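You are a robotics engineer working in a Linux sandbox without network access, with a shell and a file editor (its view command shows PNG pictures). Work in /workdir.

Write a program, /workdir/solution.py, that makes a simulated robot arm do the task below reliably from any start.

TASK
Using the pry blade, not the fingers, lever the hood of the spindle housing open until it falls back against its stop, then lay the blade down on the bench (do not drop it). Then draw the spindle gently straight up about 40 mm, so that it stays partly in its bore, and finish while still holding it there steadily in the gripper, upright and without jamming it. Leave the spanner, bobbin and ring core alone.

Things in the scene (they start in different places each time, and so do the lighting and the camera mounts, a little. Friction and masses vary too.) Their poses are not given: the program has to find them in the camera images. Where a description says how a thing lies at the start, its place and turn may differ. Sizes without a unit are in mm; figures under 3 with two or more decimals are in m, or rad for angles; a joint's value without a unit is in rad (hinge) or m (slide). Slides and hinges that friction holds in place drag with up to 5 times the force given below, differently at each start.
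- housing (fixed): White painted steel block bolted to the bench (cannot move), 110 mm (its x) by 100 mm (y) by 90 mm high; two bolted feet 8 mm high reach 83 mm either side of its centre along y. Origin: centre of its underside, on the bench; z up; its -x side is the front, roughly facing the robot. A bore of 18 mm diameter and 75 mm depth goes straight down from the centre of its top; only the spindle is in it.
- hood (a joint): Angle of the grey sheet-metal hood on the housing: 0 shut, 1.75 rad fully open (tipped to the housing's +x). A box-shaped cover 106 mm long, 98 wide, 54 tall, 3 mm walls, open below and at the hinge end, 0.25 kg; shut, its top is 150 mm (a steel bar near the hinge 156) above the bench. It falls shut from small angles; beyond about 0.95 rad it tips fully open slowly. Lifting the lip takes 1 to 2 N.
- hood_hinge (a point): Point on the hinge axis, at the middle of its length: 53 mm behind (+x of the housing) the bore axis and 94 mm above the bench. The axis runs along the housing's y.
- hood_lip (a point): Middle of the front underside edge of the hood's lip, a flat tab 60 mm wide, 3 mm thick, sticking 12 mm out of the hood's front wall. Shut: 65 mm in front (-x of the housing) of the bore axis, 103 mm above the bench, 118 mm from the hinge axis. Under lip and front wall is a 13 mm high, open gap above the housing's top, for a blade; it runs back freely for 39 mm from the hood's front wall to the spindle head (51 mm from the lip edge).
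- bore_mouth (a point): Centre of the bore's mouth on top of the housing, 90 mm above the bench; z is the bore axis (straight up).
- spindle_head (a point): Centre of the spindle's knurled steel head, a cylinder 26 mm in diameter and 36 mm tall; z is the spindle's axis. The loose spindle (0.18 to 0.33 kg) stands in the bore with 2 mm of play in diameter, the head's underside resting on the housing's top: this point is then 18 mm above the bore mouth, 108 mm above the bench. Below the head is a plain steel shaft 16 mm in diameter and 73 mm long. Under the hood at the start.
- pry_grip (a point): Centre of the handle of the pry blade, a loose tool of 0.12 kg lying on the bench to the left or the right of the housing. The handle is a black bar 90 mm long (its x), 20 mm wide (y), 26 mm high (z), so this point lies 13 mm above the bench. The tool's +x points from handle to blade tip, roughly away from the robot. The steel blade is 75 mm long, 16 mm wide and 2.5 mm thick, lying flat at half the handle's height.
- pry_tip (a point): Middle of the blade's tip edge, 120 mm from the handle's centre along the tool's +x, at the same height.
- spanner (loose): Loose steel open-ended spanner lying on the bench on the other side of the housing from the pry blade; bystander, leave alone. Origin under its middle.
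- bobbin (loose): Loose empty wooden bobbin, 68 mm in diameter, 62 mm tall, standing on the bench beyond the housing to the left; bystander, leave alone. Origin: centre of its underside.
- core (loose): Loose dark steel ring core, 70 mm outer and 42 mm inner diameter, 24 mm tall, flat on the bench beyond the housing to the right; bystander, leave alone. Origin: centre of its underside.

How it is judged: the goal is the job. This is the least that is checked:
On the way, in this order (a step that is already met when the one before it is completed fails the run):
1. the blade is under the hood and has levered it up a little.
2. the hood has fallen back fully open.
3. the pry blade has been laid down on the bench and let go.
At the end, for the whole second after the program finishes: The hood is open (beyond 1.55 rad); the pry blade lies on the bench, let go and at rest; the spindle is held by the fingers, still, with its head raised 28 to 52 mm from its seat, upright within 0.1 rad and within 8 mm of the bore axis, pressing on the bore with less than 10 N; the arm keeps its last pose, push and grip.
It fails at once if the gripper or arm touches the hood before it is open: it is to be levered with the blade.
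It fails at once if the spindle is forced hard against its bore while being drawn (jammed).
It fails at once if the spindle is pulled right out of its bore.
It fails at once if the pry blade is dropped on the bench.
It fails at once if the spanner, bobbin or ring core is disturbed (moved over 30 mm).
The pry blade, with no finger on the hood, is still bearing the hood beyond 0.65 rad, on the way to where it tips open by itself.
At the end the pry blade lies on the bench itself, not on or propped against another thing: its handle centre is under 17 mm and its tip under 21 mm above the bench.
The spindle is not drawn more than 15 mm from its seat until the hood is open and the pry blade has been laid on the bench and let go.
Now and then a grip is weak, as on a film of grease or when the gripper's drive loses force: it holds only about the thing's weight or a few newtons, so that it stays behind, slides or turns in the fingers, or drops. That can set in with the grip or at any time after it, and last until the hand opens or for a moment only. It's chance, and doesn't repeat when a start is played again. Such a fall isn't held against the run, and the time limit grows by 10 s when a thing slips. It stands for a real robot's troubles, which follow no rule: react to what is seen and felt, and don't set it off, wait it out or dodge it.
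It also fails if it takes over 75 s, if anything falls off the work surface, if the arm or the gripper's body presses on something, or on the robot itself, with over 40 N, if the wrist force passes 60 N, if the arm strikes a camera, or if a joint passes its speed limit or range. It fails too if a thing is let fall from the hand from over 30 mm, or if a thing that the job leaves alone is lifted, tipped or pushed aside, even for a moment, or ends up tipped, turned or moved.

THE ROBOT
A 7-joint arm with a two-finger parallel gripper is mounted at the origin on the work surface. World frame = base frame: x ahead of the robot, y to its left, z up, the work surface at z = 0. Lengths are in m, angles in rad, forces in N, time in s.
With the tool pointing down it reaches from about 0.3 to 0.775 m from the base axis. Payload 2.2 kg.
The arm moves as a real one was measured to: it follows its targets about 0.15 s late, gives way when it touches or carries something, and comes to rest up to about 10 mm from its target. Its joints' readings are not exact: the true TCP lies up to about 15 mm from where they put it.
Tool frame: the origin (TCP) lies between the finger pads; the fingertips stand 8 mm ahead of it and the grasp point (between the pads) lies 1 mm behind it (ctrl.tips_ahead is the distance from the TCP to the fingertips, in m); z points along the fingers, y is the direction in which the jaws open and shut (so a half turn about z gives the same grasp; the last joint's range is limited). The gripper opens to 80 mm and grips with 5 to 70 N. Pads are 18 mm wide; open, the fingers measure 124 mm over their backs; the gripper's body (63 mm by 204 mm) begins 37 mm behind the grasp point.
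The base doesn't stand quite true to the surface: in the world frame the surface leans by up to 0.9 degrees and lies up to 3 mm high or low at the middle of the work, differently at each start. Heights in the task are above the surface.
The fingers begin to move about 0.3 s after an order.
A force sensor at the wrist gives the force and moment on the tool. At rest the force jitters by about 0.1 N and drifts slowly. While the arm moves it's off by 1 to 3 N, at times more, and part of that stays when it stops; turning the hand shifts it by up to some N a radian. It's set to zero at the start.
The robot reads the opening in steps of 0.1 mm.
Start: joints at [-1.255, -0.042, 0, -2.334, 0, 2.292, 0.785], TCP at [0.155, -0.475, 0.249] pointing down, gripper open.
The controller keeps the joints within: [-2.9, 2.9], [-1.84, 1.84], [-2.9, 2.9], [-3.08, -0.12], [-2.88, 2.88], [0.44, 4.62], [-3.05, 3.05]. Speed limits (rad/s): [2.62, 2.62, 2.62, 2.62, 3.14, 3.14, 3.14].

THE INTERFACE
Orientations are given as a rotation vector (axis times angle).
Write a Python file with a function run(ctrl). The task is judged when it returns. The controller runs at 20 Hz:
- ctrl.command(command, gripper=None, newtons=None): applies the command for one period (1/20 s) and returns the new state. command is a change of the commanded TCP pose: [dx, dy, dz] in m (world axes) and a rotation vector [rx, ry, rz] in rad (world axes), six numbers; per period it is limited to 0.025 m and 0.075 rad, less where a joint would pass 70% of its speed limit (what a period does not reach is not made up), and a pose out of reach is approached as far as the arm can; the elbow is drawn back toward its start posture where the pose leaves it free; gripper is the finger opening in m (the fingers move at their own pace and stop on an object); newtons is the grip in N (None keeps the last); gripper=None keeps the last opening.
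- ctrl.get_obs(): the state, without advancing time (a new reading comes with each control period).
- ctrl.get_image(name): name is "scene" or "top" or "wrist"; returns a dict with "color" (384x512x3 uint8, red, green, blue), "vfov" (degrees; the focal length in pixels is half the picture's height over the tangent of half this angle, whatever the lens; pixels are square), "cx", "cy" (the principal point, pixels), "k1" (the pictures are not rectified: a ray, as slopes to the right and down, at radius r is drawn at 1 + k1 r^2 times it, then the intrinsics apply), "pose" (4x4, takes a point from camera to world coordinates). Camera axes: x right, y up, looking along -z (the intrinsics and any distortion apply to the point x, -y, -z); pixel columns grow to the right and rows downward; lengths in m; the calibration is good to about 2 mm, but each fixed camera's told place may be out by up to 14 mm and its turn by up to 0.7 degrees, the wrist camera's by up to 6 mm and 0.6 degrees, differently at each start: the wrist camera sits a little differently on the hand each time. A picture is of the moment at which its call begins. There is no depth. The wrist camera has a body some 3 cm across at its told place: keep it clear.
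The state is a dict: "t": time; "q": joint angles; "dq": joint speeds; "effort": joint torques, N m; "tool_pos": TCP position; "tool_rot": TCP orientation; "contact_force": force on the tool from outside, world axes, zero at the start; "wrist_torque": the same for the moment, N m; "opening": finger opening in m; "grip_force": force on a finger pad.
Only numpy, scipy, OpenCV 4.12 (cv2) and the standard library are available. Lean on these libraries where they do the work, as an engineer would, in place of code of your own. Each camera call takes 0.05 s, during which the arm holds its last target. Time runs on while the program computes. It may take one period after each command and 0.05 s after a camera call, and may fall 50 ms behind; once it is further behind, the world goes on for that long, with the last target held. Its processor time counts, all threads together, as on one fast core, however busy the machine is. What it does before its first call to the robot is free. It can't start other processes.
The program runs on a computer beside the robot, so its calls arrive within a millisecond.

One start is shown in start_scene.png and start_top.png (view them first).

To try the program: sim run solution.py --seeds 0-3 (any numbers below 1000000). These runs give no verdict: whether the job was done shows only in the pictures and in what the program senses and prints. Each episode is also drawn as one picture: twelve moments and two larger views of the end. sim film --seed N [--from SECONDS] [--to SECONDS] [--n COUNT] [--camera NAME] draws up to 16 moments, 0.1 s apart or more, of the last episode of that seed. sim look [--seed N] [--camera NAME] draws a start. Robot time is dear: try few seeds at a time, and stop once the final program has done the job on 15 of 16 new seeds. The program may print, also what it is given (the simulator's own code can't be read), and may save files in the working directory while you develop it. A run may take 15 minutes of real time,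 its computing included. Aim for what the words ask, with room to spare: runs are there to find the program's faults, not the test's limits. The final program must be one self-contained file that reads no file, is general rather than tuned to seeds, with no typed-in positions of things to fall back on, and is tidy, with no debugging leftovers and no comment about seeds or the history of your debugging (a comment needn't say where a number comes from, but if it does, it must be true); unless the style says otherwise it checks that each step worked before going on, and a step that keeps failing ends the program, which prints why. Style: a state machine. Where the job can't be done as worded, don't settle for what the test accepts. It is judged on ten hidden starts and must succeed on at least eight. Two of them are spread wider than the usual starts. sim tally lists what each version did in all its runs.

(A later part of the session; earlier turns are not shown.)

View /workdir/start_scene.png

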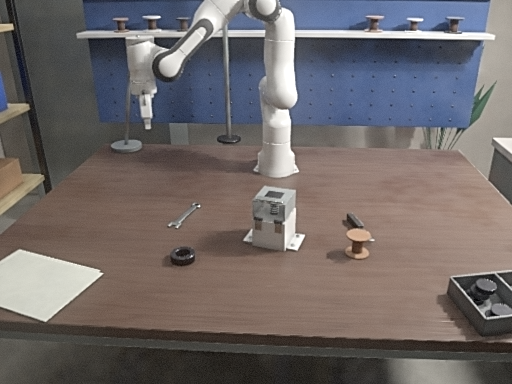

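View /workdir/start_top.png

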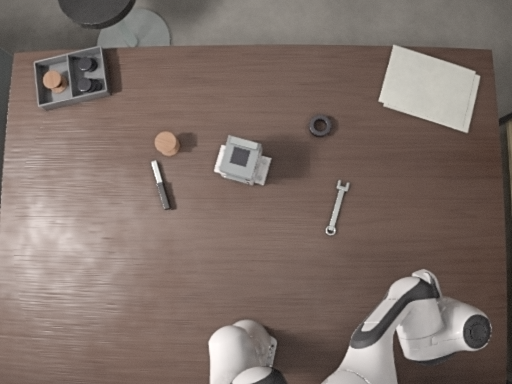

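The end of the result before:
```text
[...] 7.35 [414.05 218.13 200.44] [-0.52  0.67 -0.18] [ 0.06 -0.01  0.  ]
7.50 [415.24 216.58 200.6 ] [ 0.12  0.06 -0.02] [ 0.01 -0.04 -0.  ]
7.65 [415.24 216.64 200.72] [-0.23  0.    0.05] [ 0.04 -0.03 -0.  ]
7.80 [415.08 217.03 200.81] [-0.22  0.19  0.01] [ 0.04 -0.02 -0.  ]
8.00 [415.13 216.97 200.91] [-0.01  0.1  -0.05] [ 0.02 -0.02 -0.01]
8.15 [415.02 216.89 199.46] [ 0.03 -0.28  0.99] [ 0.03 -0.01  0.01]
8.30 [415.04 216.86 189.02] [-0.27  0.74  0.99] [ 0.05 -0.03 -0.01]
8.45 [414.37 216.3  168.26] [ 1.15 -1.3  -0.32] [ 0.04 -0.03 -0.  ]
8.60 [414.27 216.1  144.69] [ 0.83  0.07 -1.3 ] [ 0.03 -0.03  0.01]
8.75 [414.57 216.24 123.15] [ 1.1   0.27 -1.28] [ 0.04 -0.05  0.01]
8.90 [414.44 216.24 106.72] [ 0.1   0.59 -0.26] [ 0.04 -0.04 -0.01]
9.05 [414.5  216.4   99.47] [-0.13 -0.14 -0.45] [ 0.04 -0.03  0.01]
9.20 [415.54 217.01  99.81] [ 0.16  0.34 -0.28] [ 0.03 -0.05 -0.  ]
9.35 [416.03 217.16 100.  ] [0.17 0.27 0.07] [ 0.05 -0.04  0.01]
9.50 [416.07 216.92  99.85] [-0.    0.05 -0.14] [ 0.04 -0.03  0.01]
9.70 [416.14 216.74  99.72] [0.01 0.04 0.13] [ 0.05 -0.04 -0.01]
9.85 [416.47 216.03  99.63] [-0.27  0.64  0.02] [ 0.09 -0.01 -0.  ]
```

```bash
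cd /workdir; cat > dev/m.py <<'E'
DT=.05
FLIP=np.diag([1.,-1,-1,1])
def rotvec(A,B): return Rot.from_matrix(A[:3,:3]@B[:3,:3].T).as_rotvec()
def turned(T,dp,dr):
    U=T.copy();U[:3,3]+=dp;U[:3,:3]=Rot.from_rotvec(dr).as_matrix()@T[:3,:3];return U
def diff(A,B): return np.r_[A[:3,3]-B[:3,3],rotvec(A,B)]
class Arm:
    def __init__(s,ctrl):
        s.ctrl=ctrl;s.take(ctrl.get_obs());s.goal=s.T.copy();s.cmd=s.T.copy();s.trim=np.zeros(6);s.past=[s.goal]*4;s.log=[]
    def take(s,o):
        s.o=o;s.T=np.eye(4);s.T[:3,:3]=Rot.from_rotvec(o['tool_rot']).as_matrix();s.T[:3,3]=o['tool_pos'];s.T=s.T@FLIP
    def step(s,goal=None,gain=0.,g=None,n=None):
        if goal is not None:s.goal=goal
        s.past=s.past[1:]+[s.goal]
        s.trim+=gain*diff(s.past[0],s.T)
        want=turned(s.goal,s.trim[:3],s.trim[3:]);d=diff(want,s.cmd);s.cmd=want
        s.take(s.ctrl.command(d,g,n));s.log.append((s.o,diff(s.T,s.goal),s.trim.copy()))
    def move(s,G,v=.25,w=1.,gain=.05):
        A=s.goal;d=diff(G,A);n=int(max(1.5*np.linalg.norm(d[:3])/v,1.5*np.linalg.norm(d[3:])/w,.4)/DT)
        for u in np.linspace(0,1,n+1)[1:]:
            u=u*u*(3-2*u);s.step(turned(A,d[:3]*u,d[3:]*u),gain)
    def wait(s,t,gain=.15):
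        for i in range(int(t/DT)):s.step(gain=gain)
E
cat dev/v.py dev/m.py > dev/ex2.py; cat >> dev/ex2.py <<'E'
import pickle
np.set_printoptions(precision=4,suppress=True,linewidth=150)
def run(ctrl):
    a=Arm(ctrl);D={};top=ctrl.get_image('top');v=View(top);D['top']=(top,a.o)
    h=find_hood(v);p=find_pry(v);H=pose([*h[1],0],h[2]);P=pose([*p[1],0],p[2]);print(h,p)
    def shot(n,G,t=1.):
        a.move(G);a.wait(t);D[n]=(ctrl.get_image('wrist'),a.o);print(n,a.o['t'],diff(a.T,G),a.o['contact_force'])
    shot('a',H@pose([0,0,.28]))
    shot('b',H@pose([-.03,0,.22]))
    shot('c',H@pose([-.09,0,.19]))
    shot('d',H@pose([-.15,0,.2],pitch=-.6))
    a.move(H@pose([-.15,0,.22]))
    shot('e',P@pose([.04,0,.2]))
    shot('f',P@pose([.04,0,.10]))
    shot('g',P@pose([.03,0,.05]))
    pickle.dump((D,a.log,H,P),open('dev/ex2_%d.pk'%(abs(h[1][0])*1e4),'wb'))
E
sim run dev/ex2.py --seeds 1-2; python3 -c "
import pickle,cv2,glob,numpy as np
R=[]
for f in sorted(glob.glob('dev/ex2_*.pk')):
    print(f);D=pickle.load(open(f,'rb'))[0]
    I=[D[k][0]['color'][...,::-1] for k in [*'abcdefg','top']]
    R+=[np.hstack(I[:4]),np.hstack(I[4:])]
cv2.imwrite('/tmp/z.png',np.vstack(R))"
```

View /tmp/z.png

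```text
seed 1: ran (17.26 s, 0.46 s of it while the program computed)
  peaks (forces smoothed over 0.04 s; joint_speed as a share of its limit): {'wrist_N': 2.19, 'joint_speed': 0.71}
  printed:
    (1.3131765127182007, array([ 0.5855, -0.023 ]), np.float64(0.24000000000000088)) (1.7821277379989624, array([ 0.4805, -0.2   ]), np.float64(0.24000000000000132))
    a 5.2083 [ 0.0019 -0.0009 -0.0002 -0.006   0.007   0.0104] [0.3354 1.0475 0.0295]
    b 6.6583 [ 0.0009 -0.0003  0.0009 -0.0011 -0.0167 -0.0019] [ 0.0278  0.7564 -0.0839]
    c 8.1083 [-0.0052  0.0003  0.0026 -0.0011 -0.0098  0.0034] [0.026  0.9829 0.1931]
    d 10.0083 [-0.0003  0.0013  0.0023 -0.0008 -0.0176  0.0086] [-0.2862  0.9047  0.1877]
    e 12.8083 [ 0.0008 -0.0004  0.0004  0.0029  0.0098  0.0071] [0.0588 1.0192 0.041 ]
    f 14.4583 [ 0.0036 -0.0017 -0.0017 -0.0063 -0.0082  0.0003] [-0.0307  1.4198 -0.3289]
    g 15.9083 [ 0.0029 -0.0015 -0.001  -0.0059 -0.0073 -0.0023] [ 0.065   1.0158 -0.1604]
seed 2: ran (18.47 s, 0.47 s of it while the program computed)
  peaks (forces smoothed over 0.04 s; joint_speed as a share of its limit): {'wrist_N': 2.58, 'joint_speed': 0.7}
  printed:
    (1.6321245431900024, array([ 0.5815, -0.0249]), np.float64(-0.23999999999999955)) (1.7855652570724487, array([0.5121, 0.3407]), np.float64(-0.07999999999999896))
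    a 5.2167 [ 0.0017 -0.0008 -0.0002 -0.0066  0.0078  0.0007] [-0.0358  0.0106 -0.5762]
    b 6.6667 [ 0.0008  0.0001  0.001  -0.0034 -0.017  -0.0124] [-0.3276 -0.0908 -0.2004]
    c 8.1167 [-0.0051 -0.      0.0026 -0.0018 -0.0101 -0.0007] [0.0601 0.2902 0.6267]
    d 10.0667 [-0.0019 -0.0049 -0.0005 -0.0213 -0.004  -0.014 ] [-0.2514 -0.2113  0.8014]
    e 14.0667 [ 0.0018  0.0009  0.0002 -0.0052  0.0046  0.0012] [0.4227 0.0668 0.1946]
    f 15.6667 [ 0.003   0.0013 -0.0005  0.0015 -0.012  -0.0019] [0.2268 0.5609 0.1767]
    g 17.1167 [ 0.0028  0.0018 -0.0009  0.0018 -0.007  -0.0011] [-0.0657  0.3155 -0.1837]
seed 1 drawn, picture: /workdir/pics/film_3_1.png
seed 2 drawn, picture: /workdir/pics/film_3_2.png
2 run
dev/ex2_5814.pk
dev/ex2_5854.pk
```

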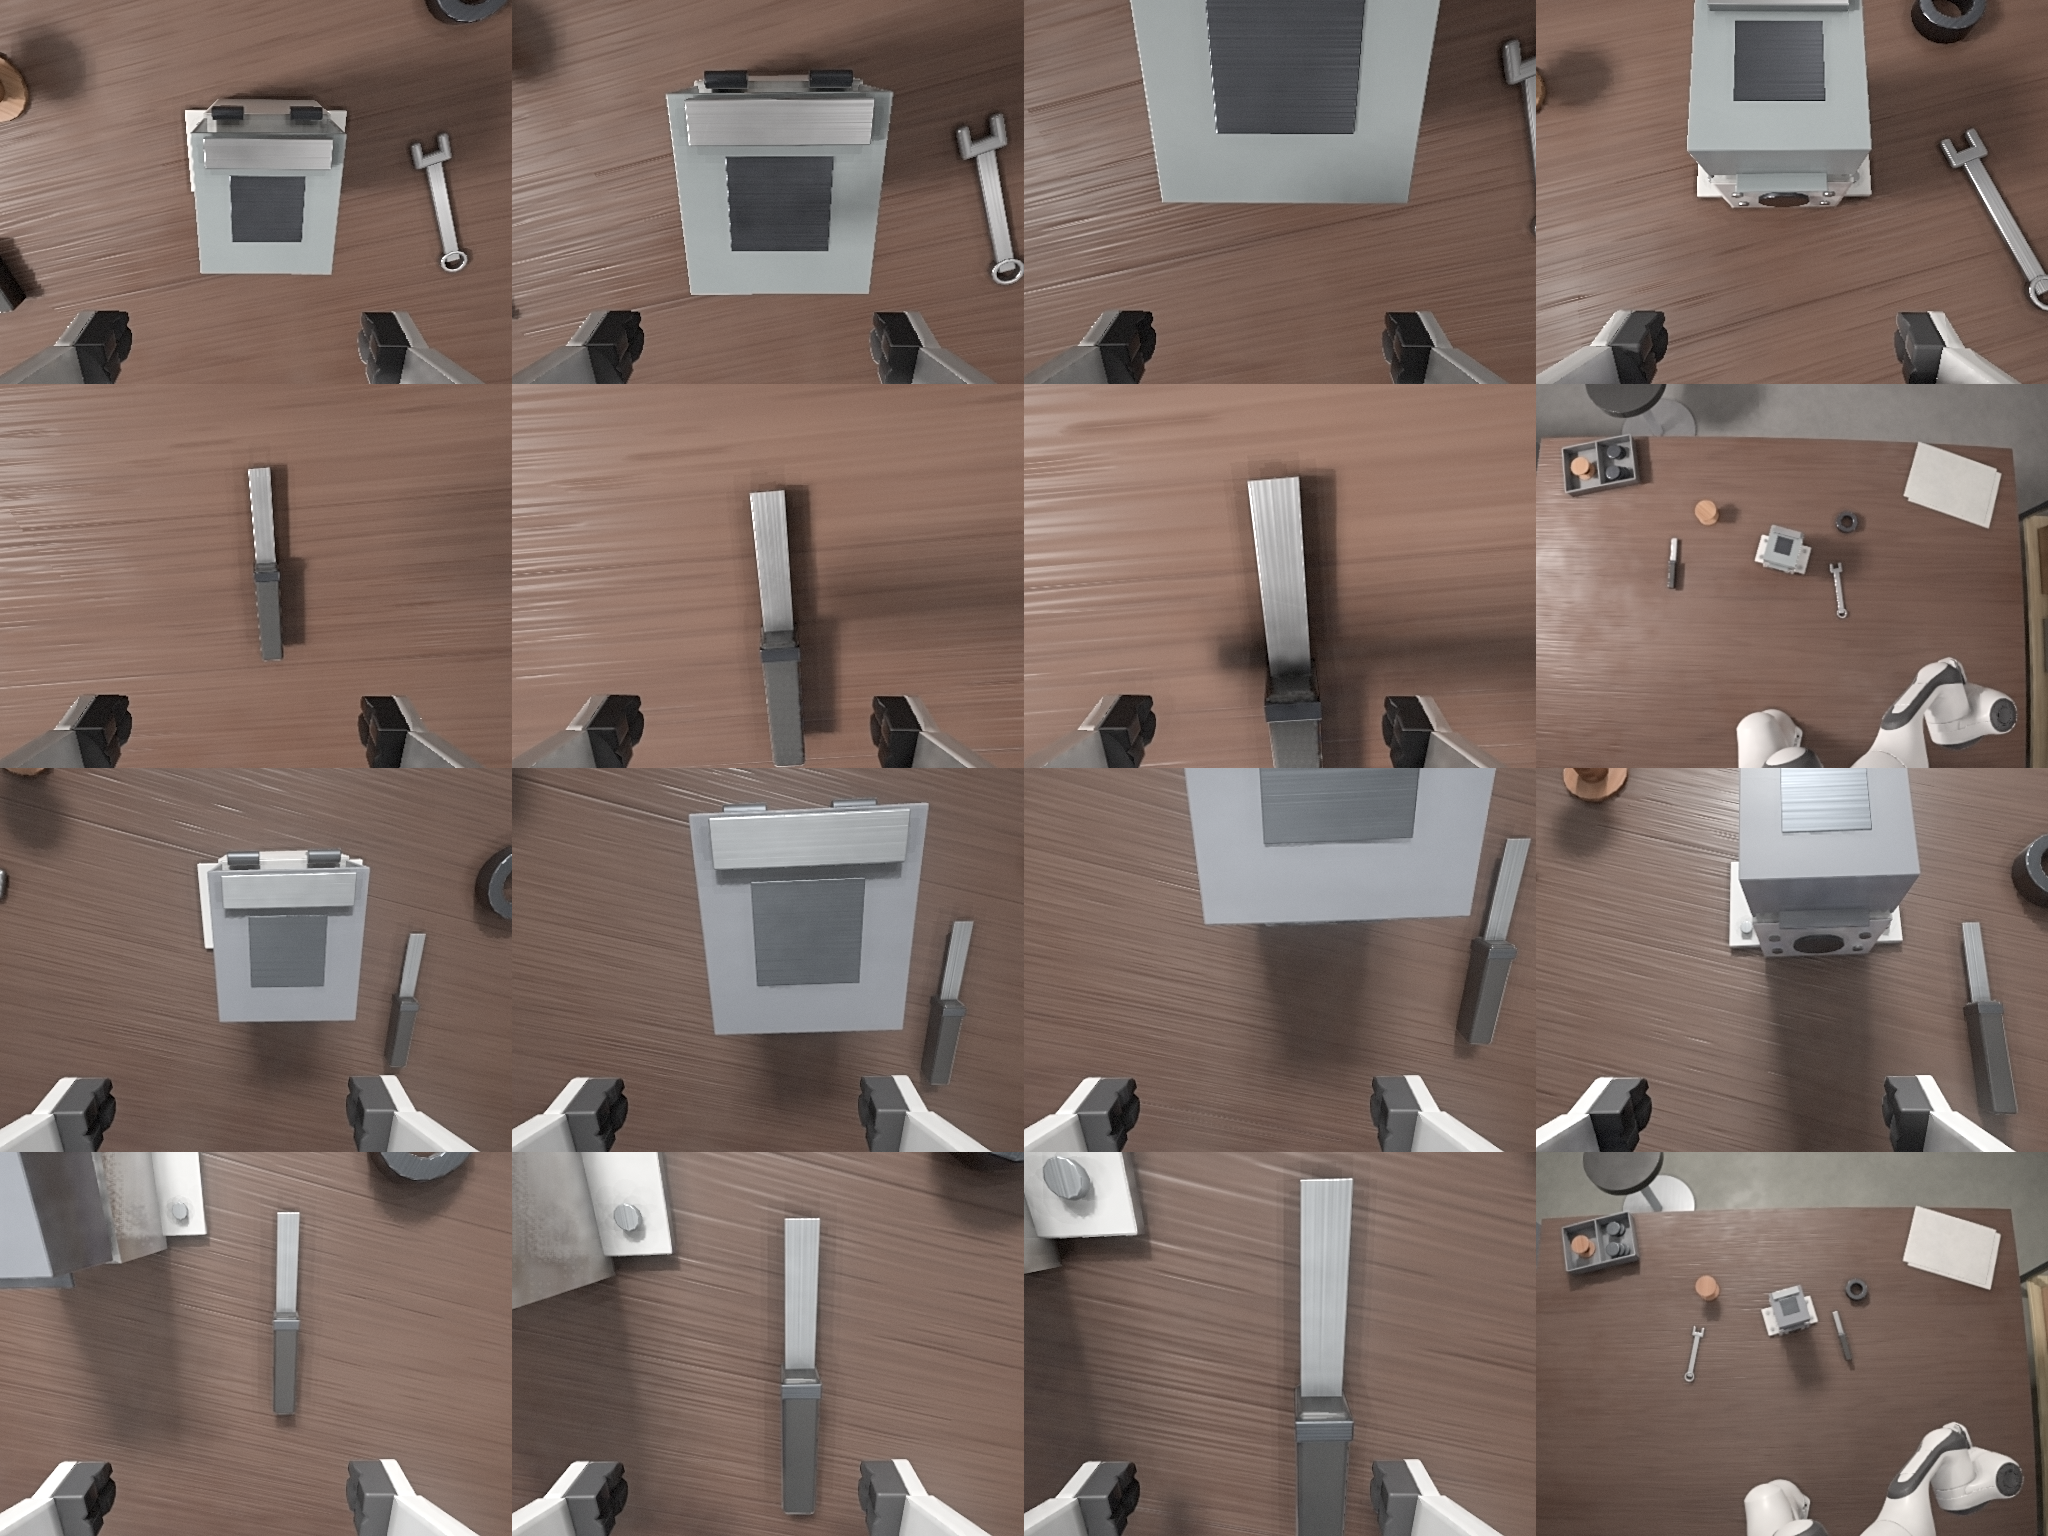

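```bash
cd /workdir; cat > dev/plot.py <<'E'
import cv2,numpy as np
def plot(t,series,fn='/tmp/z.png',W=1800,H=230):
    out=[]
    for name,Y in series:
        Y=np.array(Y,float).reshape(len(t),-1);im=np.full((H,W,3),255,np.uint8);lo,hi=np.nanmin(Y),np.nanmax(Y);hi+=1e-9
        X=(np.array(t)-t[0])/(t[-1]-t[0])*(W-1)
        for s in range(int(t[0])+1,int(t[-1])+1):
            x=int((s-t[0])/(t[-1]-t[0])*(W-1));cv2.line(im,(x,0),(x,H),(225,)*3);cv2.putText(im,str(s),(x,H-3),0,.4,(0,0,0))
        f=lambda y:(H-10)-(y-lo)/(hi-lo)*(H-20)
        cv2.line(im,(0,int(f(0))),(W,int(f(0))),(150,)*3)
        for k,c in zip(range(Y.shape[1]),[(0,0,255),(0,160,0),(255,0,0),(0,0,0),(0,180,220),(200,0,200),(200,200,0)]):
            cv2.polylines(im,[np.c_[X,f(Y[:,k])].astype(np.int32)],False,c,1,cv2.LINE_AA)
        cv2.putText(im,'%s [%.3f, %.3f]'%(name,lo,hi),(5,15),0,.55,(0,0,0));im[-1]=0;out.append(im)
    cv2.imwrite(fn,np.vstack(out))
E
python3 -c "
import sys;sys.path.insert(0,'dev')
from plot import *;import pickle
D,L,H,P=pickle.load(open('dev/ex2_5854.pk','rb'))
t=[l[0]['t'] for l in L];e=np.array([l[1] for l in L]);tr=np.array([l[2] for l in L])
plot(t,[('e',np.clip(e[:,:3]*1e3,-10,10)),('trim',tr[:,:3]*1e3),('er',np.clip(e[:,3:],-.03,.03)),('trimr',tr[:,3:]),('dq',[np.clip(l[0]['dq'],-.1,.1) for l in L])])"
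```

View /tmp/z.png

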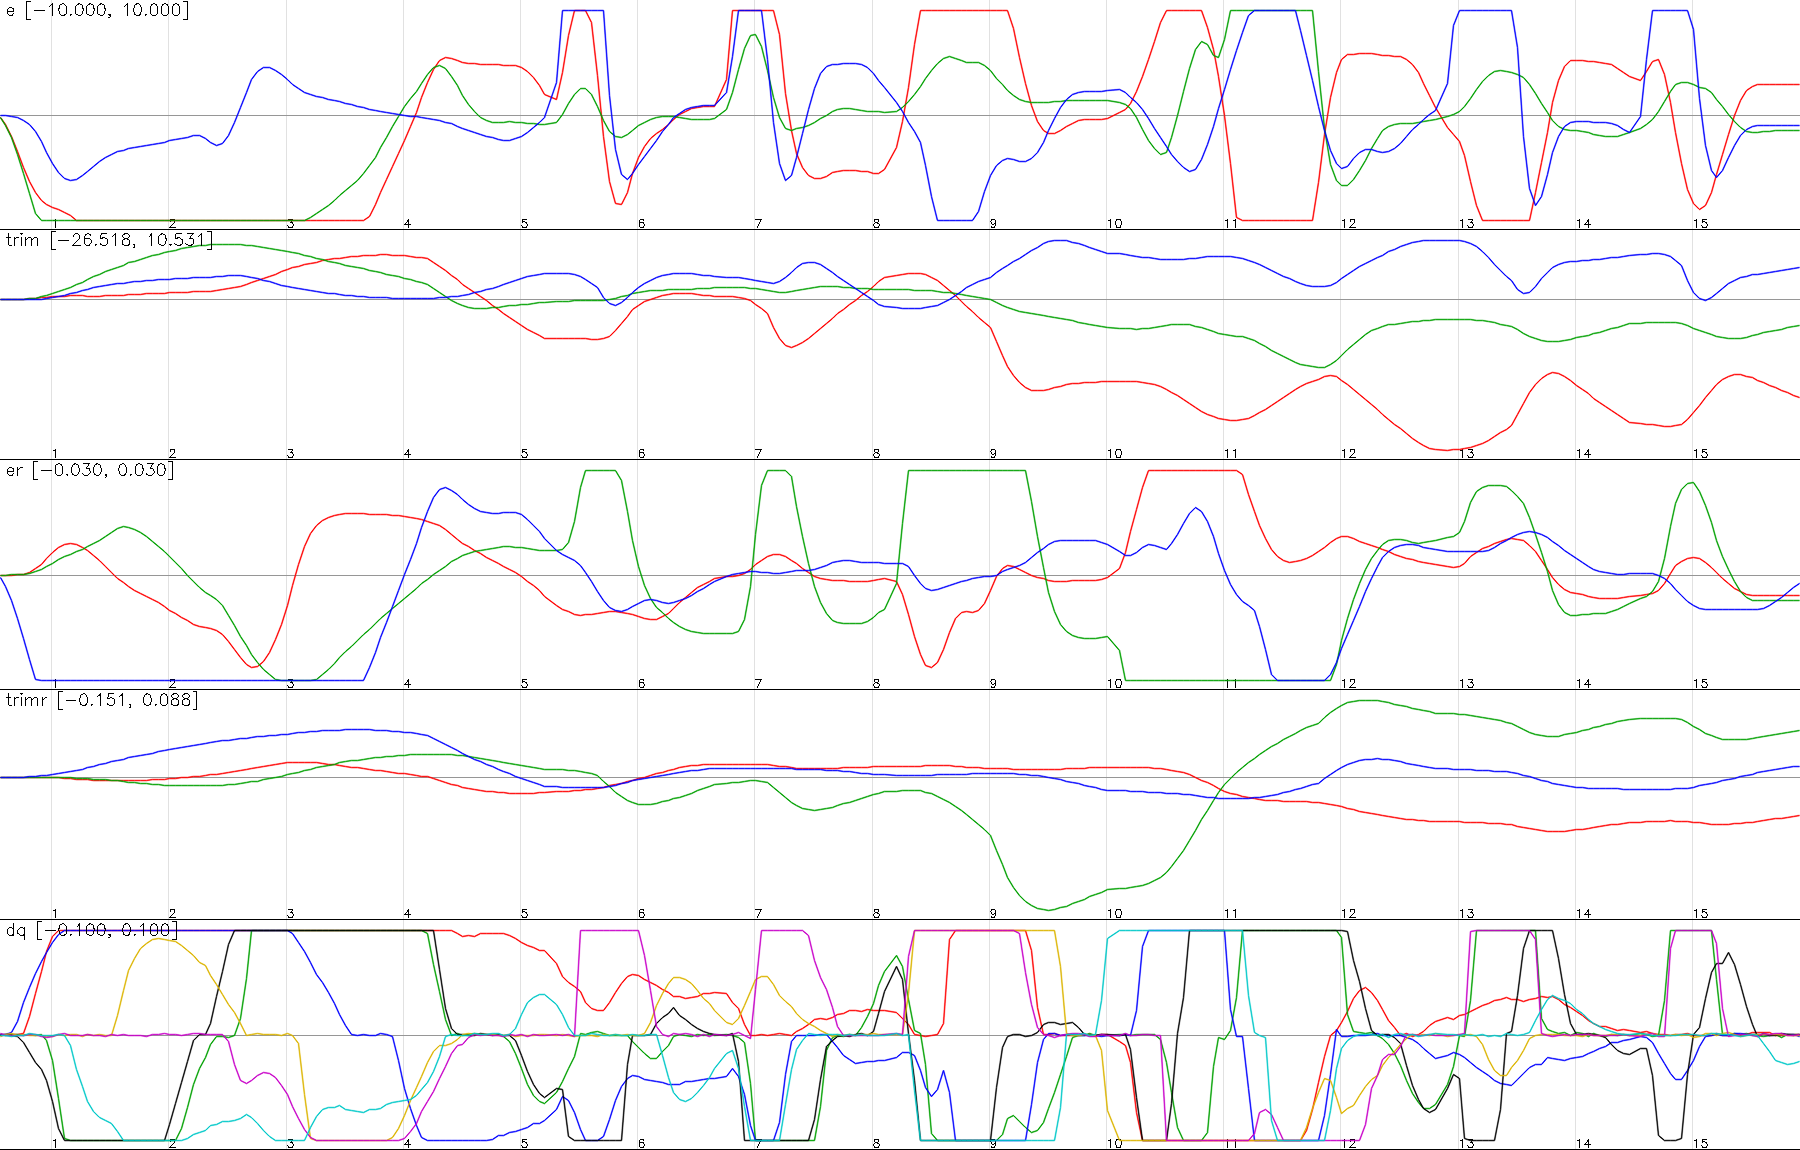

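```bash
cd /workdir; cat > dev/k.py <<'E'
DH=[(0,.333,0),(0,0,-1),(0,.316,1),(.0825,0,1),(-.0825,.384,-1),(0,0,1),(.088,0,1)]
def frames(q):
    T=np.eye(4);F=[]
    for (a,d,s),th in zip(DH,q):
        ca,sa=1-abs(s),s;c,si=np.cos(th),np.sin(th)
        T=T@np.array([[c,-si,0,a],[si*ca,c*ca,-sa,-d*sa],[si*sa,c*sa,ca,d*ca],[0,0,0,1]]);F.append(T)
    return F
def jac(q,p):
    F=np.array(frames(q));z=F[:,:3,2];return np.r_[np.cross(z,p-F[:,:3,3]).T,z.T]
E
cat > dev/t2.py <<'E'
import sys;sys.path.insert(0,'dev')
from plot import *;import pickle
for f in 'vmk':exec(open(f'dev/{f}.py').read())
np.set_printoptions(precision=4,suppress=True,linewidth=150)
S=[]
for fn in ('5854','5814'):
  D,L,H,P=pickle.load(open(f'dev/ex2_{fn}.pk','rb'))
  o=L[50][0];F=frames(o['q'])[-1];print(F[:3,:3].T@(o['tool_pos']-F[:3,3]))
  L=[l for l in L if l[0]['t']<8.2]
  E=[];DQ=[]
  for o,e,tr in L:
    J=jac(o['q'],o['tool_pos']);E.append(np.linalg.pinv(J)@(tr-e));DQ.append(o['dq'])
  E=np.array(E);DQ=np.array(DQ);t=[l[0]['t'] for l in L]
  if fn=='5854':
    plot(t,[('j%d'%(j+1),np.clip(np.c_[E[:,j],DQ[:,j]*.15,E[:,j]-DQ[:,j]*.15],-.05,.05)) for j in range(7)],H=190)
  for j in range(7):
    m=abs(DQ[:,j])>.01;A=np.c_[np.sign(DQ[:,j]),DQ[:,j],np.gradient(DQ[:,j])/.05,np.ones(len(t))][m]
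    x=np.linalg.lstsq(A,E[m,j])[0];print(j+1,x,np.std(A@x-E[m,j]))
E
python3 dev/t2.py
```

View /tmp/z.png

```text
[-0.     -0.      0.2112]
1 [-0.0037  0.1374  0.0298 -0.0037] 0.0035453029399746374
2 [ 0.0186  0.1941  0.0209 -0.0035] 0.005376281688504684
3 [ 0.0048  0.0514 -0.0046  0.0091] 0.003234753088940442
4 [ 0.0195  0.1832  0.0134 -0.0002] 0.010519666863616465
5 [ 0.0223  0.1612  0.0031 -0.0007] 0.0017090752403947297
6 [ 0.0366  0.1432  0.0133 -0.0059] 0.006121320070052377
7 [ 0.0164  0.321   0.0173 -0.0013] 0.013711602493573227
[-0.     -0.      0.2112]
1 [-0.003   0.1208  0.0229 -0.003 ] 0.003872673777408735
2 [ 0.0184  0.1949  0.0211 -0.0035] 0.0055821402587886305
3 [ 0.0044  0.0859 -0.0201  0.0108] 0.00316380345201395
4 [ 0.02    0.1805  0.0136 -0.0001] 0.010366734906022242
5 [ 0.0242  0.1584  0.0026 -0.0051] 0.00146366966703333
6 [ 0.0364  0.142   0.0132 -0.0043] 0.005770292200791956
7 [ 0.0258 -0.0867 -0.0269 -0.0036] 0.009919435172420566
```

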